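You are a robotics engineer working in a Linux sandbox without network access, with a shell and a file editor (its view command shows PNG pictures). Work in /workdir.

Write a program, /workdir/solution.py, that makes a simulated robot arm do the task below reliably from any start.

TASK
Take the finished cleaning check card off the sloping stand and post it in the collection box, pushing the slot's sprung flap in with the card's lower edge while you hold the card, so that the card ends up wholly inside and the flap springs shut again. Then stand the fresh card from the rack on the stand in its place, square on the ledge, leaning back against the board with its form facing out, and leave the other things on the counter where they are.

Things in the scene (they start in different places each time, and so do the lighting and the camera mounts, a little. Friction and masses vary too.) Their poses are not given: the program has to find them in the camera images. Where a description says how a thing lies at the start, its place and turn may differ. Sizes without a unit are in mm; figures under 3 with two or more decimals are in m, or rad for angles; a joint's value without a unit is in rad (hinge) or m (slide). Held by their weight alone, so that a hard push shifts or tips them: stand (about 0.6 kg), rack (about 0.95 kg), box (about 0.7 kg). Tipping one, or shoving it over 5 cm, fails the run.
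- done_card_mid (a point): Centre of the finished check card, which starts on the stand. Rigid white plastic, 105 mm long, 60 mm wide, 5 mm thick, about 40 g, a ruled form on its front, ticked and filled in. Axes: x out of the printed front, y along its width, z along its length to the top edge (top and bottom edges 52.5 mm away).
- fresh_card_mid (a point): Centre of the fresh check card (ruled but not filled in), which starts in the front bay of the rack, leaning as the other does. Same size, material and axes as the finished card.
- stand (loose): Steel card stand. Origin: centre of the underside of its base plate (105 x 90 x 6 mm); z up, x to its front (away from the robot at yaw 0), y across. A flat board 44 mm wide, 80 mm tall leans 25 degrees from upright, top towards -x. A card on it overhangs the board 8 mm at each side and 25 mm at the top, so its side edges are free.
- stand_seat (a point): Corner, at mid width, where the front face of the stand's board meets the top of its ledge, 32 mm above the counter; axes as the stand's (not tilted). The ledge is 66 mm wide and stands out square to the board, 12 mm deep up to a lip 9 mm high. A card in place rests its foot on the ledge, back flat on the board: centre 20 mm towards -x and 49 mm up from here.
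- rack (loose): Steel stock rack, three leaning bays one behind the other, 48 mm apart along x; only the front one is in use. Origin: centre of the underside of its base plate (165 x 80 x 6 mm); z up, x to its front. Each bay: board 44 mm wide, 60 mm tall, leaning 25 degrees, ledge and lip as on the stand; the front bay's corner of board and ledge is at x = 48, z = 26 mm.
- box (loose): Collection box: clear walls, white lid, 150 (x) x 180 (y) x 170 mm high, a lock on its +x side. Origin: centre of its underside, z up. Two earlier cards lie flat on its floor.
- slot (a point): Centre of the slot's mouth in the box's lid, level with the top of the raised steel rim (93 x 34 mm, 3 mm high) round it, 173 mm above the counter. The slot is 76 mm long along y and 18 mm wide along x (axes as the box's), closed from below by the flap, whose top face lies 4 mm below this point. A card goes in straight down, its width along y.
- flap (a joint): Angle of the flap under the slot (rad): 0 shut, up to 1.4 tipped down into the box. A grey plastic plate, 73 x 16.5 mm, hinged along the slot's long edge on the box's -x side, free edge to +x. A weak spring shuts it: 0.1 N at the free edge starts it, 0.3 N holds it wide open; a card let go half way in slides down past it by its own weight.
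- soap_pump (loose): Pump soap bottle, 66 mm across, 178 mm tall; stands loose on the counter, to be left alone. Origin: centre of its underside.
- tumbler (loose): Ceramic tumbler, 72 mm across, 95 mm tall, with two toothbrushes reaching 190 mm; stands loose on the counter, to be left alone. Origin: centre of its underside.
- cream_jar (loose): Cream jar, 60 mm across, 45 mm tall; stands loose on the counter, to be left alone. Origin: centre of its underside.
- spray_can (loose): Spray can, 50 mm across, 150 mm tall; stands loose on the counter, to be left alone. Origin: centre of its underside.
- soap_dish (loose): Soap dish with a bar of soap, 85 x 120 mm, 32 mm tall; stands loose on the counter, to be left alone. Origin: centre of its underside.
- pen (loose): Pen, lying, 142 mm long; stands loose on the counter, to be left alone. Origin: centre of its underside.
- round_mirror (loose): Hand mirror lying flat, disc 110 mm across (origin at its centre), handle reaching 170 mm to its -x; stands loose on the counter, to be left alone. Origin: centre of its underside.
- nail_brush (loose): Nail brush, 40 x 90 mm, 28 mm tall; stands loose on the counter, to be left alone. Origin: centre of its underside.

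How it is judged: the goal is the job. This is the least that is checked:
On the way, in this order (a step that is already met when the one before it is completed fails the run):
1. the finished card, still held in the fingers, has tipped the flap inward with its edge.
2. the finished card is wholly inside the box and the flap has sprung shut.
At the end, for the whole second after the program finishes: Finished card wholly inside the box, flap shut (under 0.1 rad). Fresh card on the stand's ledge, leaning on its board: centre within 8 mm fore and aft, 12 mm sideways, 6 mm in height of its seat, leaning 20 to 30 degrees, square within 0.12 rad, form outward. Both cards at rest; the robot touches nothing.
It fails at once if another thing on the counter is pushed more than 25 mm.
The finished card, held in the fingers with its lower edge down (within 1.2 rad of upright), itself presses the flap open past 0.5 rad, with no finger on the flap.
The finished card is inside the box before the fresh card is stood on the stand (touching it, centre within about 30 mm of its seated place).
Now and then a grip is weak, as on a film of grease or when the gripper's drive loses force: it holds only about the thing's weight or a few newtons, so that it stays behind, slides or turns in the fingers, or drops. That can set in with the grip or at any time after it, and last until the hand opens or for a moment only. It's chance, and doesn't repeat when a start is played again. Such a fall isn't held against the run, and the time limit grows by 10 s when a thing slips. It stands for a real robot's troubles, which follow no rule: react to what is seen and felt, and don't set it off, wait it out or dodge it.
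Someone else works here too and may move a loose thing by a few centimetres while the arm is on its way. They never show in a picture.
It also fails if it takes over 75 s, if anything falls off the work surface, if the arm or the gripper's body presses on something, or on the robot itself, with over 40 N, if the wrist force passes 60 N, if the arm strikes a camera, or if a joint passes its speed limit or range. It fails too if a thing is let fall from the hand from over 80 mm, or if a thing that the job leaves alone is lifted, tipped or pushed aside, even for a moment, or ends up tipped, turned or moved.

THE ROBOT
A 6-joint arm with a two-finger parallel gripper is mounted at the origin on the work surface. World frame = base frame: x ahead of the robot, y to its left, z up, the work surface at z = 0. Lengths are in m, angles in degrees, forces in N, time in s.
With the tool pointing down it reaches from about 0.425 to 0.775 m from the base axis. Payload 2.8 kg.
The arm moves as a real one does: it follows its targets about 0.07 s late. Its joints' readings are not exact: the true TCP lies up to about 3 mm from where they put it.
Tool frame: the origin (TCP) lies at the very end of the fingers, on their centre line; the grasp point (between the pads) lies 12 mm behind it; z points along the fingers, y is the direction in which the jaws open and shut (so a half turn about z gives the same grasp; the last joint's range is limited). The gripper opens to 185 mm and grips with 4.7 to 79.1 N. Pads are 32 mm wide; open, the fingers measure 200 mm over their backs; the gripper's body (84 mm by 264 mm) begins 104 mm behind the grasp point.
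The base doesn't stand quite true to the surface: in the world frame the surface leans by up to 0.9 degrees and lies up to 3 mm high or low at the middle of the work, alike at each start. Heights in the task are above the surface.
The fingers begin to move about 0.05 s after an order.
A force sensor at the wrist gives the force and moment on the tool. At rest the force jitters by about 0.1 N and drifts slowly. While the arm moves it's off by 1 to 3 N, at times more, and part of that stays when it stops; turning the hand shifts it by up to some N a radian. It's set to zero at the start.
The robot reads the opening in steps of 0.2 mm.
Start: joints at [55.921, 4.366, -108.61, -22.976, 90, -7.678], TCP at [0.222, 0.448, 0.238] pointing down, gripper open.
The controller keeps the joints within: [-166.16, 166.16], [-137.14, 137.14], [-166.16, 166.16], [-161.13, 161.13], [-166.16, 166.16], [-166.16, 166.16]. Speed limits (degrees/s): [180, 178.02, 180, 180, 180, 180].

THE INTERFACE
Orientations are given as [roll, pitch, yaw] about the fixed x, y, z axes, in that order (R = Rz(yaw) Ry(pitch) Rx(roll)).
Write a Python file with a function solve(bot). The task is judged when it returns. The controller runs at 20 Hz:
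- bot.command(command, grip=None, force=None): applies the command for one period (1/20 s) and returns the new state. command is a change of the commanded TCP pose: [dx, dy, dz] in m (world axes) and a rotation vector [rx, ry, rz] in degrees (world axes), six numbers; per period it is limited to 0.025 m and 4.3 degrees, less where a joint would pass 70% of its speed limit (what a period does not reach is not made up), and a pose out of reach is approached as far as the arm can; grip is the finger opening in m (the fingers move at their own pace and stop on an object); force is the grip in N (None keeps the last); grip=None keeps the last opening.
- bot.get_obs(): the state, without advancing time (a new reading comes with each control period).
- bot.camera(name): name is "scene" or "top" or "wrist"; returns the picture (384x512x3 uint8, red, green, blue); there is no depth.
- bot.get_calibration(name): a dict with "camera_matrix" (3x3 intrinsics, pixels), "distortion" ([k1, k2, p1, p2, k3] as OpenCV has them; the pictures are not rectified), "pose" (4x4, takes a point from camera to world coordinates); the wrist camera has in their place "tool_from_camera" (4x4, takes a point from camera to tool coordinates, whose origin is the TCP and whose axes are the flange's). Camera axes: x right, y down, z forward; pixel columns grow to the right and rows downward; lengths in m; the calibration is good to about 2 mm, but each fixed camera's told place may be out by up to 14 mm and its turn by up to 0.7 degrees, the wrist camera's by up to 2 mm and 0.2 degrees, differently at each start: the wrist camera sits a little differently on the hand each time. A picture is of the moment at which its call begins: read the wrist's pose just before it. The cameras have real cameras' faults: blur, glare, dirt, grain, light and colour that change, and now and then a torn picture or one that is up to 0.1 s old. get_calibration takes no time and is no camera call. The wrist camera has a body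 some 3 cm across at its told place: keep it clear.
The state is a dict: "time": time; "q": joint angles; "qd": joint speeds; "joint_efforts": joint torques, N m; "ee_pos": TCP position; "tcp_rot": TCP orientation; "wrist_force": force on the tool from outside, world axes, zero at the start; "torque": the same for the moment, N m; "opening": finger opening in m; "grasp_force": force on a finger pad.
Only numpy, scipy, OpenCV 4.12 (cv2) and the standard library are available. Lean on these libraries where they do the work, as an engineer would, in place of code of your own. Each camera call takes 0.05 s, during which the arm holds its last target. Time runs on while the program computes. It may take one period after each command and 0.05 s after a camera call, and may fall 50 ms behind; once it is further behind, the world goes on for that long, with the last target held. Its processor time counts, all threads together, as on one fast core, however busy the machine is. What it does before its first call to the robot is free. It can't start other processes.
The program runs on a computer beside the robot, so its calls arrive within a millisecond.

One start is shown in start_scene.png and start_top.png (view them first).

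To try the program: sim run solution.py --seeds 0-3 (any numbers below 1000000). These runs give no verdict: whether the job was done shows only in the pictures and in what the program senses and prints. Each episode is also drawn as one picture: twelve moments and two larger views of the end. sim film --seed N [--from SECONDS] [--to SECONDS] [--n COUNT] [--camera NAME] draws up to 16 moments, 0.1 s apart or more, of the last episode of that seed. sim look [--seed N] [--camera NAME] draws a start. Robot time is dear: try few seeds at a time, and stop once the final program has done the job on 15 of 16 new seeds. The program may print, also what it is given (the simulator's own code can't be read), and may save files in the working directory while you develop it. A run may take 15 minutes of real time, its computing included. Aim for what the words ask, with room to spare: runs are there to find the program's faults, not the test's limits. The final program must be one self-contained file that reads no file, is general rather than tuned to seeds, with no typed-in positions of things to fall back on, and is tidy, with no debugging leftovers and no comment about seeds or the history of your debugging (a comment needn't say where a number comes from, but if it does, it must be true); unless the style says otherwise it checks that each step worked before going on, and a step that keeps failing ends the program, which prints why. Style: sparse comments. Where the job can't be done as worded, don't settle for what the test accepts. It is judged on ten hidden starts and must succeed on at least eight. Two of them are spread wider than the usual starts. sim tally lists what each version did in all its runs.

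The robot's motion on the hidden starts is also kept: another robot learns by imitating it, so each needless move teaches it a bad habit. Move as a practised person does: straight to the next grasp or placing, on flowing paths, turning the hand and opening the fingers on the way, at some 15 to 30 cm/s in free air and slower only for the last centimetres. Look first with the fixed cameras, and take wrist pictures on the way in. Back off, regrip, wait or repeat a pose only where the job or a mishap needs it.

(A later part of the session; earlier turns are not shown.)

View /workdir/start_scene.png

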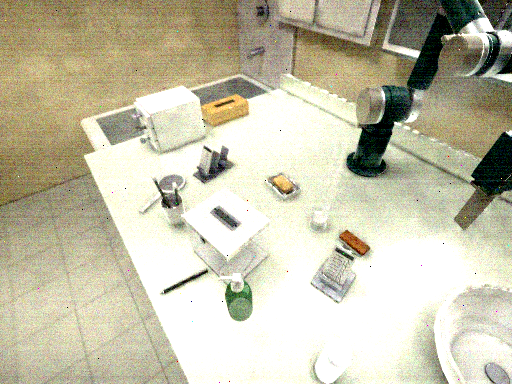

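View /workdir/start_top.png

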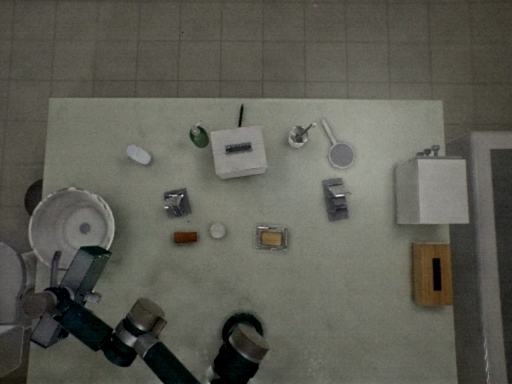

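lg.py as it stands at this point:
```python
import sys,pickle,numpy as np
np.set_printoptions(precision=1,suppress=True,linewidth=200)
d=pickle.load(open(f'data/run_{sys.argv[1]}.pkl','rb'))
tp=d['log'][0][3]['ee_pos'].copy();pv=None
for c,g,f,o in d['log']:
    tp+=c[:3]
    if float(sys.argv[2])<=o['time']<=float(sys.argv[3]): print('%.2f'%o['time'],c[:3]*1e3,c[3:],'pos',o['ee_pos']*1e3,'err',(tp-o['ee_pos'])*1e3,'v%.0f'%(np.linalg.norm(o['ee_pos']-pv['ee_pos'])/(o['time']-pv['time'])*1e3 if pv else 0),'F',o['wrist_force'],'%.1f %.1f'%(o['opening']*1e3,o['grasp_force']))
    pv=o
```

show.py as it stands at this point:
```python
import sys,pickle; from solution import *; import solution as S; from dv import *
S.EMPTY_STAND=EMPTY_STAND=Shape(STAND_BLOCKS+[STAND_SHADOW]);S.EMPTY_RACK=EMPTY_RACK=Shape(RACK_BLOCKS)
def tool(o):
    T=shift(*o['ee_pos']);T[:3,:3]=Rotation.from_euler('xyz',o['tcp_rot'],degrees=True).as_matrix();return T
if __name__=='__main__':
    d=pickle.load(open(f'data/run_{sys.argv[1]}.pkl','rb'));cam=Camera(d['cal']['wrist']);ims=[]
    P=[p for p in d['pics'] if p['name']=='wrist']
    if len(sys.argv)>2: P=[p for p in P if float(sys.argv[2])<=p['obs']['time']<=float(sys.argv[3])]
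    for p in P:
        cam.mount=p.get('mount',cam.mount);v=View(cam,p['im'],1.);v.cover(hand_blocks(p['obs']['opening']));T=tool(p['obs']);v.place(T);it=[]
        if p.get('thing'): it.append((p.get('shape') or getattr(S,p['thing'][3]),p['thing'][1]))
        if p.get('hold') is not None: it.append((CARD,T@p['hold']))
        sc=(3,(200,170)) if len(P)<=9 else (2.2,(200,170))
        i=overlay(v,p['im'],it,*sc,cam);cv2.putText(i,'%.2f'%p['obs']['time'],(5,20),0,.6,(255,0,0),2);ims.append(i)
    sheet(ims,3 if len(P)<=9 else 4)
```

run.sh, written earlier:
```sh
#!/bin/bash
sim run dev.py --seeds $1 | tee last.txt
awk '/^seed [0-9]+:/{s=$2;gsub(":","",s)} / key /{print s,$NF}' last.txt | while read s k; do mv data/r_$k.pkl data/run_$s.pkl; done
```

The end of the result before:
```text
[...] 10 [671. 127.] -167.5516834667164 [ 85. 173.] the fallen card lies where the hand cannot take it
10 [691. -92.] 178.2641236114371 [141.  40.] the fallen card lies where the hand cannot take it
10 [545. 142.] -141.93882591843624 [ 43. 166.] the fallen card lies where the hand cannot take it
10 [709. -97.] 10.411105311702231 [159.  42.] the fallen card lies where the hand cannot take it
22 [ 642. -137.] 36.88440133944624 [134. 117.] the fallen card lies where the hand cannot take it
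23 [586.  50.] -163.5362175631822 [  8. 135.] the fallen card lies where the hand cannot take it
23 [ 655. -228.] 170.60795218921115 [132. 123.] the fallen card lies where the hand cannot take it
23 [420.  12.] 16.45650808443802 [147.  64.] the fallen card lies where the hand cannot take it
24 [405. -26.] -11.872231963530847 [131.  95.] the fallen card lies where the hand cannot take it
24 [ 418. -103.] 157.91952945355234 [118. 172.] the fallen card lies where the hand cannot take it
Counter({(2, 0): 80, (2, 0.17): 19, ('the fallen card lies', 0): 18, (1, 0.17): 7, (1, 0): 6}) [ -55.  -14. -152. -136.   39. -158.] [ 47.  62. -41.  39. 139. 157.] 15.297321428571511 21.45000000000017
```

```bash
cd /workdir && mkdir -p data/old && cp data/run_{11,12,13,14,15,16,17,18,19,20}.pkl data/old/ && echo '{"inject":{"salt":0},"v":0,"wrap":["pick","stand_up","post","take_lying","hover"]}' > cfg.json; ./run.sh 12,16,17,18
```

```text
seed 12: ran (49.93 s, 4.38 s of it while the program computed)
  peaks (forces smoothed over 0.04 s; joint_speed as a share of its limit): {'wrist_N': 18.75, 'joint_speed': 0.45}
  printed:
     4.94 pick  [ 546.5 -221.   117.5] open 4.9 F 20.0 q3 -124
     8.59 post  [523.6 -10.  174.4] open 16.5 F 0.0 q3 -114
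    11.59 pick  [519.4 308.8 111.3] open 4.9 F 20.0 q3 -119
    INJECT fresh 2.75 after 11.59
    14.79 stand_up MISHAP the card slipped out of the fingers
    Mishap: the card slipped out of the fingers
    16.84 hover  [ 527.4 -277.6  260.4] open 182.7 F 0.0 q3 -87
    17.83 lying 0.95 [ 518.4 -314.6   -2.3] [-115.2  -88.8 -132.5] False
    21.33 take_lying  [ 518.5 -314.7   -4.4] open 59.3 F 70.6 q3 -107
    26.98 take_lying  [525.2   2.1 179.8] open 57.6 F 70.0 q3 -113
    27.03 stand_up MISHAP the card slipped out of the fingers
    Mishap: the card slipped out of the fingers
    28.68 hover  [510.4 -68.7 260.6] open 182.9 F 0.0 q3 -103
    29.42 lying 0.30 [ 523.2 -142.2    0.7] [-123.7  -89.1 -150.8] False
    30.47 hover  [ 511.3 -200.6  260.9] open 184.6 F 0.0 q3 -96
    31.32 lying 0.64 [512.1 -69.5 172.5] [-135.5  -88.8 -138.5] False
    34.47 take_lying MISHAP the fingers did not close on the card
    Mishap: the fingers did not close on the card
    36.12 hover  [ 507.2 -129.1  260.7] open 182.7 F 0.0 q3 -101
    36.88 lying 0.83 [ 342.5 -223.5   -1.2] [ 170.4  -88.2 -137.4] True
    41.52 take_lying MISHAP the fingers did not close on the card
    Mishap: the fingers did not close on the card
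    44.33 hover  [ 321.  -270.4  259.9] open 184.6 F 0.0 q3 -117
    45.12 lying 1.12 [ 340.1 -220.8   -5.8] [ 177.6  -88.7 -145.9] True
    48.62 take_lying MISHAP the fingers did not close on the card
    Mishap: the fingers did not close on the card
    STOPPED too many mishaps
    slot 0.39535016 card (0.32399946451187134, 0.6456992253356026) shade None err [0. 0. 0. 0. 0. 0.]
    q range [ -78.6  -15.8 -149.8  -79.4   82.5 -150.5] [ 55.9  45.3 -86.6   0.9 145.9  -7.7]
    48.62 key 810b67ed
seed 16: ran (36.13 s, 1.77 s of it while the program computed)
  peaks (forces smoothed over 0.04 s; joint_speed as a share of its limit): {'wrist_N': 9.02, 'joint_speed': 0.42}; upsets: ['box was moved 20 mm at 2.5 s']
  printed:
     4.70 pick  [ 492.2 -205.2  119.2] open 4.9 F 20.0 q3 -133
     8.40 post  [548.8  19.6 175.3] open 16.5 F 0.0 q3 -109
    11.40 pick  [559.5 314.3 111.4] open 4.9 F 20.0 q3 -112
    INJECT fresh 1.66 after 11.40
    13.50 stand_up MISHAP the card slipped out of the fingers
    Mishap: the card slipped out of the fingers
    15.10 hover  [529.6 -47.1 261.2] open 182.7 F 0.0 q3 -100
    15.85 lying 0.74 [491.9  67.5 171.1] [ 168.3  -88.6 -160.3] True
    19.45 take_lying  [492.4  68.2 168.5] open 59.3 F 70.6 q3 -121
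    24.70 take_lying  [550.3  32.  180.4] open 57.6 F 70.0 q3 -108
    24.75 stand_up MISHAP the card slipped out of the fingers
    Mishap: the card slipped out of the fingers
    26.40 hover  [542.  -38.4 260.1] open 182.9 F 0.0 q3 -97
    27.07 lying 0.96 [542.5 -47.6 170.8] [-169.2  -87.5 -100.1] True
    30.27 take_lying  [543.1 -35.3 177.9] open 57.6 F 70.3 q3 -94
    34.77 stand_up  [ 533.4 -201.   124.7] open 85.1 F 0.0 q3 -75
    slot 0.5538533 card (0.6475273370742798, 0.7405670566648885) shade None err [-3.6 -0.2  1.5  0.1  1.3  0.2]
    q range [ -38.4  -22.3 -141.5  -77.8   77.2 -138.4] [ 55.9  37.1 -73.6  13.3 128.7  -7.7]
    34.83 key 651f7e06
seed 17: ran (56.2 s, 2.9 s of it while the program computed)
  peaks (forces smoothed over 0.04 s; joint_speed as a share of its limit): {'wrist_N': 9.37, 'joint_speed': 0.55}
  printed:
     3.13 pick  [461.5 321.7 121.5] open 4.9 F 20.0 q3 -127
     7.13 post  [567.5  -5.8 175.3] open 16.5 F 0.0 q3 -105
     9.98 pick  [ 544.5 -308.3  106.8] open 4.9 F 20.0 q3 -114
    INJECT fresh 1.87 after 9.98
    12.28 stand_up MISHAP the card slipped out of the fingers
    Mishap: the card slipped out of the fingers
    13.83 hover  [499.6 -17.4 260.8] open 182.7 F 0.0 q3 -105
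    14.89 lying 0.93 [413.7  -4.3  -1.6] [ -31.9  -88.4 -154.5] False
    19.54 take_lying  [414.5  -4.1  -2.5] open 58.9 F 70.0 q3 -149
    28.24 take_lying MISHAP the fingers did not close on the card
    Mishap: the fingers did not close on the card
    29.94 hover  [560.1 -66.3 260.4] open 182.1 F 0.0 q3 -93
    30.64 lying 0.97 [563.4  -4.3 174.8] [-120.8  -89.4 -154.3] False
    33.69 take_lying MISHAP the fingers did not close on the card
    Mishap: the fingers did not close on the card
    35.34 hover  [557.  -63.8 260.3] open 182.7 F 0.0 q3 -94
    36.05 lying 0.83 [559.8 -68.7 171.9] [-158.   -87.5 -111.2] False
    39.25 take_lying  [559.7 -56.3 178.4] open 58.0 F 70.0 q3 -89
    44.80 stand_up  [ 587.7 -305.4  122.1] open 85.1 F 0.0 q3 -44
    48.30 pick  [ 547.3 -304.5  107.1] open 4.9 F 20.0 q3 -114
    54.80 stand_up  [447.3 317.6 176. ] open 56.8 F 0.0 q3 -127
    slot 0.40996638 card (0.9368594884872437, 0.8777775894703828) shade None err [ 0.2  0.3 -0.1  0.  -0.1 -0. ]
    q range [ -42.1   -7.2 -149.4 -100.1   77.3 -133.8] [ 55.9  52.6 -40.9  24.2 128.2 119. ]
    54.85 key caffb781
seed 18: ran (43.02 s, 0.57 s of it while the program computed)
  peaks (forces smoothed over 0.04 s; joint_speed as a share of its limit): {'wrist_N': 15.45, 'joint_speed': 0.57}
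  printed:
     3.67 pick  [573.8 360.3 123.4] open 4.9 F 20.0 q3 -103
    INJECT done 0.35 after 3.67
     4.47 post MISHAP the card slipped out of the fingers
    Mishap: the card slipped out of the fingers
     6.27 hover  [581.3 296.8 260.9] open 182.7 F 0.0 q3 -73
     8.27 pick  [572.6 349.  123.6] open 4.9 F 20.0 q3 -105
    11.27 post MISHAP the card stuck in the slot
    Mishap: the card stuck in the slot
    13.17 post MISHAP the card stuck in the slot
    Mishap: the card stuck in the slot
    17.77 stand_up  [560.4 355.4 183.2] open 56.8 F 0.0 q3 -103
    19.12 pick  [575.6 359.8 123.7] open 4.9 F 20.0 q3 -102
    22.92 post MISHAP the card stuck in the slot
    Mishap: the card stuck in the slot
    27.47 stand_up  [561.2 356.2 183.5] open 56.8 F 0.0 q3 -103
    28.82 pick  [577.7 358.1 123.7] open 4.9 F 20.0 q3 -102
    33.27 post  [578.9  11.6 175.5] open 16.5 F 0.0 q3 -103
    36.02 pick  [ 561.2 -270.   107.4] open 4.9 F 20.0 q3 -115
    41.57 stand_up  [564.9 357.2 180.5] open 56.8 F 0.0 q3 -102
    slot 0.538712 card (0.9454119205474854, 0.8607124275645834) shade None err [ 0.3  0.3 -0.1 -0.  -0.1  0. ]
    q range [ -38.1    4.2 -115.1  -70.5   82.5 -132.9] [ 55.9  38.9 -73.5  -5.6 102.   -7.7]
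    41.62 key c02f7ac4
seed 12 drawn, picture: /workdir/pics/film_54_12.png
seed 16 drawn, picture: /workdir/pics/film_54_16.png
seed 17 drawn, picture: /workdir/pics/film_54_17.png
seed 18 drawn, picture: /workdir/pics/film_54_18.png
4 run
```

```bash
cd /workdir && python3 lg.py 18 10.3 11.4 | cut -c1-150; python3 lg.py 18 12.4 13.3 | cut -c1-150;  python3 lg.py 18 22.2 23 | cut -c1-150; python3 - <<'E'
from show import *
np.set_printoptions(precision=1,suppress=True,linewidth=200)
d=pickle.load(open('data/run_18.pkl','rb'));cam=Camera(d['cal']['wrist']);ims=[]
for p in d['pics']:
    if p.get('thing') and p['thing'][0]=='box':
        print('%.2f'%p['obs']['time'],p['thing'][1][:3,3]*1e3,yaw_of(p['thing'][1]),p['obs']['ee_pos']*1e3)
        cam.mount=p['mount'];v=View(cam,p['im'],1.);v.cover(hand_blocks(p['obs']['opening']));T=tool(p['obs']);v.place(T)
        it=[(BOX,p['thing'][1])]+([(CARD,T@p['hold'])] if p['hold'] is not None else [])
        i=overlay(v,p['im'],it,2,(200,220),cam);cv2.putText(i,'%.2f'%p['obs']['time'],(5,20),0,.6,(255,0,0),2);ims.append(i)
sheet(ims,5)
E
```

View /workdir/v.png

```text
10.32 [  0.3 -10.7  -1.8] [ 0.   0.5 -0.5] pos [578.2  61.1 312.9] err [  1.  -15.9  -6.2] v254 F [-0.4 -0.9  0.1] 4.9 8.9
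10.37 [ 0.3 -8.5 -3.2] [-0.   0.4 -0.4] pos [579.1  49.7 312.4] err [  0.4 -13.   -8.9] v229 F [-0.3 -1.4  0.5] 4.9 8.9
10.42 [ 0.2 -8.  -7.1] [-0.   0.4 -0.3] pos [579.9  40.2 310. ] err [ -0.1 -11.5 -13.6] v196 F [ 0.2 -1.7  2. ] 4.9 8.9
10.52 [ 1.6  2.9 -7.3] [ 0.   0.1 -0.1] pos [580.1  29.4 301.3] err [  1.2   2.3 -12.2] v139 F [-0.8 -3.5 -0.2] 4.9 8.9
10.57 [ 1.5  5.4 -3.7] [ 0.  0. -0.] pos [581.9  30.  296.9] err [  1.    7.1 -11.4] v96 F [ 0.2 -3.1  0.8] 4.9 8.9
10.62 [ 1.5  5.8 -3. ] [ 0.  0. -0.] pos [582.9  33.8 290.8] err [ 1.4  9.1 -8.4] v144 F [ 0.7 -0.9 -0.8] 4.9 8.9
10.67 [ 1.4  5.3 -2.9] [ 0.  0. -0.] pos [583.8  39.6 285.4] err [ 1.9  8.6 -5.8] v160 F [ 0.1 -0.1 -1.2] 4.9 8.9
10.72 [ 0.9  3.6 -4.1] [ 0.  0. -0.] pos [585.3  45.8 281.4] err [ 1.4  6.  -5.9] v150 F [-0.2  0.2 -0.5] 4.9 8.9
10.82 [ 0.6  2.7 -2.2] [ 0.   0.  -0.3] pos [586.5  53.1 275.2] err [ 0.8  1.4 -1.9] v96 F [-0.5 -0.2 -1.5] 4.9 8.9
10.87 [ 0.4  1.7 -0.9] [ 0.   0.  -0.2] pos [587.1  54.9 274.1] err [ 0.5  1.3 -1.7] v44 F [ 0.6 -0.2 -0.4] 4.9 8.9
10.97 [ 0.2  1.2 -1.7] [-0.  -0.  -0.1] pos [587.8  57.3 273. ] err [ 0.   0.1 -2.4] v27 F [-0.  -0.5 -0.5] 4.9 8.9
11.02 [ 0.1  0.8 -2.3] [-0.  -0.  -0.1] pos [588.5  58.  272.7] err [-0.5  0.2 -4.3] v20 F [ 0.4 -0.5  0.1] 4.9 8.9
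11.07 [ 0.1  0.5 -2.5] [-0. -0. -0.] pos [588.9  58.7 271.2] err [-0.9 -0.  -5.3] v34 F [ 0.4 -0.4  0.4] 4.9 8.9
11.12 [ 0.1  0.3 -2.5] [-0. -0. -0.] pos [588.9  59.2 268.5] err [-0.7 -0.3 -5.1] v54 F [ 0.2 -0.5 -0.3] 4.9 8.9
11.17 [ 0.   0.1 -2.5] [-0. -0. -0.] pos [588.6  59.5 265.3] err [-0.4 -0.5 -4.5] v64 F [ 0.1 -0.7 -0.3] 4.9 8.9
11.22 [ 0.   0.1 -2.5] [-0. -0. -0.] pos [588.9  59.7 263. ] err [-0.7 -0.5 -4.7] v46 F [ 0.1 -0.6 16.2] 4.9 20.0
11.27 [0.7 0.5 5.2] [ 0.2 -0.2  0. ] pos [590.2  59.7 263. ] err [-1.3  0.   0.6] v25 F [-1.9 -1.2 16.9] 5.0 20.2
11.32 [ 0.  -0.   0.4] [-0.  0. -0.] pos [590.2  59.7 263.1] err [-1.3  0.   0.8] v2 F [-2.1 -1.3 12.2] 5.0 20.1
11.37 [0.  0.  1.1] [ 0. -0.  0.] pos [589.9  59.7 263.1] err [-0.9 -0.   1.9] v7 F [-2.3 -1.3 10.4] 4.9 20.1
12.47 [ 1.4  0.5 -9.1] [-0.  0. -0.] pos [583.4  58.2 303.7] err [  1.2   0.2 -12.7] v142 F [-2.6  0.  -2.7] 4.9 20.0
12.52 [ 1.4  0.3 -4.2] [-0.   0.  -0.1] pos [584.6  58.1 299.1] err [  1.4   0.4 -12.3] v96 F [-0.4 -0.5  0.2] 4.9 20.0
12.57 [ 1.   0.2 -3.3] [-0.  0. -0.] pos [585.7  58.1 293.7] err [  1.3   0.6 -10.2] v109 F [-0.1 -0.5 -1.6] 4.9 20.0
12.62 [ 0.6  0.1 -3. ] [-0. -0. -0.] pos [586.7  58.2 289.1] err [ 0.9  0.6 -8.5] v95 F [-0.  -0.5 -1.3] 4.9 20.0
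12.67 [ 0.3  0.1 -4.3] [-0. -0. -0.] pos [587.9  58.3 285.3] err [ 0.   0.6 -9. ] v79 F [ 0.3 -0.2 -0.7] 4.9 20.0
12.77 [-1.1  0.5 -2.5] [0. 0. 0.] pos [588.   58.6 278.2] err [-1.2  0.8 -4.4] v72 F [-0.1 -0.6 -1.9] 4.9 20.0
12.82 [-1.1  0.5 -2. ] [0. 0. 0.] pos [587.8  59.1 276.3] err [-2.1  0.8 -4.5] v40 F [ 0.2 -0.7  0.8] 4.9 20.0
12.87 [-0.7  0.3 -2.5] [0. 0. 0.] pos [587.   59.7 273.6] err [-2.   0.5 -4.3] v58 F [ 0.7 -0.8 -0. ] 4.9 20.0
12.92 [-0.4  0.2 -2.5] [0. 0. 0.] pos [585.9  60.3 270.4] err [-1.3  0.1 -3.7] v68 F [-0.2  0.1 -0.9] 4.9 20.0
12.97 [-0.3  0.1 -2.5] [0. 0. 0.] pos [584.9  60.7 267.6] err [-0.7 -0.2 -3.4] v60 F [-0.3 -0.4 -0.3] 4.9 20.0
13.02 [-0.1  0.1 -2.5] [0. 0. 0.] pos [584.4  60.9 265.4] err [-0.3 -0.3 -3.6] v46 F [-0.5 -0.4 -0.8] 4.9 20.0
13.07 [-0.1  0.  -2.5] [0. 0. 0.] pos [584.3  61.1 263.7] err [-0.2 -0.4 -4.4] v34 F [ 0.1 -0.4 -0.2] 4.9 20.0
13.12 [-0.   0.  -2.7] [0. 0. 0.] pos [585.3  61.1 263. ] err [-1.2 -0.4 -6.5] v23 F [-1.9 -0.4 15.1] 4.9 20.1
13.17 [1.2 0.4 7. ] [ 0.1 -0.4  0. ] pos [586.2  61.  262.9] err [-1.   0.1  0.6] v19 F [-2.4 -1.2 16.7] 5.0 20.3
13.22 [ 0.  -0.   0.4] [-0.  0. -0.] pos [586.3  61.  263.1] err [-1.   0.1  0.8] v3 F [-2.2 -1.   9.3] 5.0 20.2
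13.27 [0.  0.  1.1] [-0. -0.  0.] pos [586.   61.1 263.2] err [-0.7  0.   1.8] v6 F [-1.  -0.1  6.8] 4.9 20.0
22.22 [ 0.1 -1.3  0. ] [ 0.   0.  -0.1] pos [577.4  64.2 271.9] err [-0.  -2.9 -0.5] v5 F [ 0.  -0.2 -0.3] 4.9 20.0
22.32 [-1.1  2.   0. ] [-0.  -0.   0.6] pos [577.5  63.2 272. ] err [-1.2  0.1 -0.5] v10 F [ 0.6 -0.8 -0.5] 4.9 20.0
22.37 [-1.  2.  0.] [-0.  -0.   0.6] pos [577.   63.2 272. ] err [-1.8  2.1 -0.5] v10 F [ 0.3 -0.8 -0.5] 4.9 20.0
22.42 [-0.7  1.4  0. ] [-0.  -0.   0.4] pos [576.  64. 272.] err [-1.6  2.7 -0.5] v25 F [-0.  0. -0.] 4.9 20.0
22.52 [-1.2 -0.7 -0. ] [-0.  -0.   0.1] pos [574.7  65.9 272.3] err [-1.4  0.2 -0.8] v24 F [ 0.1  0.4 -0.3] 4.9 20.0
22.57 [-0.9 -0.9 -0.9] [-0. -0. -0.] pos [574.2  66.  272.4] err [-1.8 -0.7 -1.8] v11 F [ 0.4 -0.4 -0.1] 4.9 20.0
22.62 [-0.6 -0.7 -1.7] [-0. -0. -0.] pos [573.4  66.  272. ] err [-1.6 -1.4 -3.2] v17 F [ 0.2 -0.4 -0. ] 4.9 20.0
22.67 [-0.3 -0.4 -2.5] [-0. -0. -0.] pos [572.6  66.  270.8] err [-1.1 -1.8 -4.5] v28 F [-0.1 -0.4  0.2] 4.9 20.0
22.72 [-0.2 -0.2 -2.5] [-0. -0. -0.] pos [572.   66.  268.7] err [-0.7 -2.  -4.8] v45 F [ 0.3 -0.2 -0.6] 4.9 20.0
22.77 [-0.1 -0.1 -2.5] [-0. -0. -0.] pos [571.4  66.  266.4] err [-0.2 -2.2 -5.1] v47 F [ 0.2 -0.1 -0.8] 4.9 20.0
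22.82 [-0.  -0.1 -2.5] [-0. -0. -0.] pos [571.   66.  264.5] err [ 0.1 -2.2 -5.7] v39 F [-0.4 -0.2 -0.3] 4.9 20.0
22.87 [-0.  -0.  -2.7] [-0. -0. -0.] pos [572.   65.9 263.8] err [-0.9 -2.2 -7.7] v24 F [-1.3  1.  15.5] 4.9 20.1
22.92 [0.9 2.2 8.2] [ 0.1 -0.5  0.2] pos [573.1  65.9 263.8] err [-1.1  0.1  0.6] v21 F [-2.1  1.2 17.1] 5.0 20.3
22.97 [0.  0.  0.4] [-0.  0. -0.] pos [572.9  65.8 264.1] err [-0.9  0.1  0.7] v7 F [ 0.7 -1.   5.2] 4.9 20.0
10.42 [591.5  59.1  -0.3] -12.123543016064591 [579.9  40.2 310. ]
10.72 [591.6  60.6  -0.2] -12.971683059974088 [585.3  45.8 281.4]
10.87 [591.7  61.4  -0.2] -12.858974131565843 [587.1  54.9 274.1]
11.82 [589.5  67.2  -0.3] -12.667550926749582 [589.5  59.9 300.4]
12.02 [586.6  60.1  -0.3] -12.716226596713621 [588.2  60.1 303.4]
12.37 [591.9  61.2  -0.3] -12.904768148457832 [586.8  58.1 317.6]
12.67 [587.5  62.9  -0.3] -12.863021062391827 [587.9  58.3 285.3]
13.72 [587.5  67.3  -0.4] -12.115556237597454 [586.   61.  302.2]
21.17 [587.5  67.3  -0.4] -12.115556237597454 [584.9  78.4 311.8]
21.47 [587.5  67.3  -0.4] -12.115556237597454 [583.6  65.7 281.3]
21.62 [581.2  61.6  -0.3] -12.158488355219003 [583.8  65.7 274.4]
21.82 [580.   70.1  -0.5] -13.21073844156296 [581.4  63.6 270.3]
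22.02 [581.2  61.8  -0.4] -13.6663443396018 [578.2  62.5 271.3]
22.22 [577.1  71.   -0.3] -11.458173205211986 [577.4  64.2 271.9]
22.42 [574.6  65.8  -0.5] -11.96841566645404 [576.  64. 272.]
23.47 [579.1  69.7  -0.4] -12.578178820221988 [572.8  66.2 303.8]
30.82 [532.8  70.1  -1.1] -12.726928512553783 [576.4  87.5 312.2]
31.17 [580.7  13.2  -0.6] -12.435406108369675 [547.8  68.2 280.4]
31.32 [580.8  13.5  -0.7] -12.087927213289287 [540.7  65.9 275.6]
33.72 [580.9  13.9  -0.8] -12.557727081079275 [577.3  -1.1 205.6]
```

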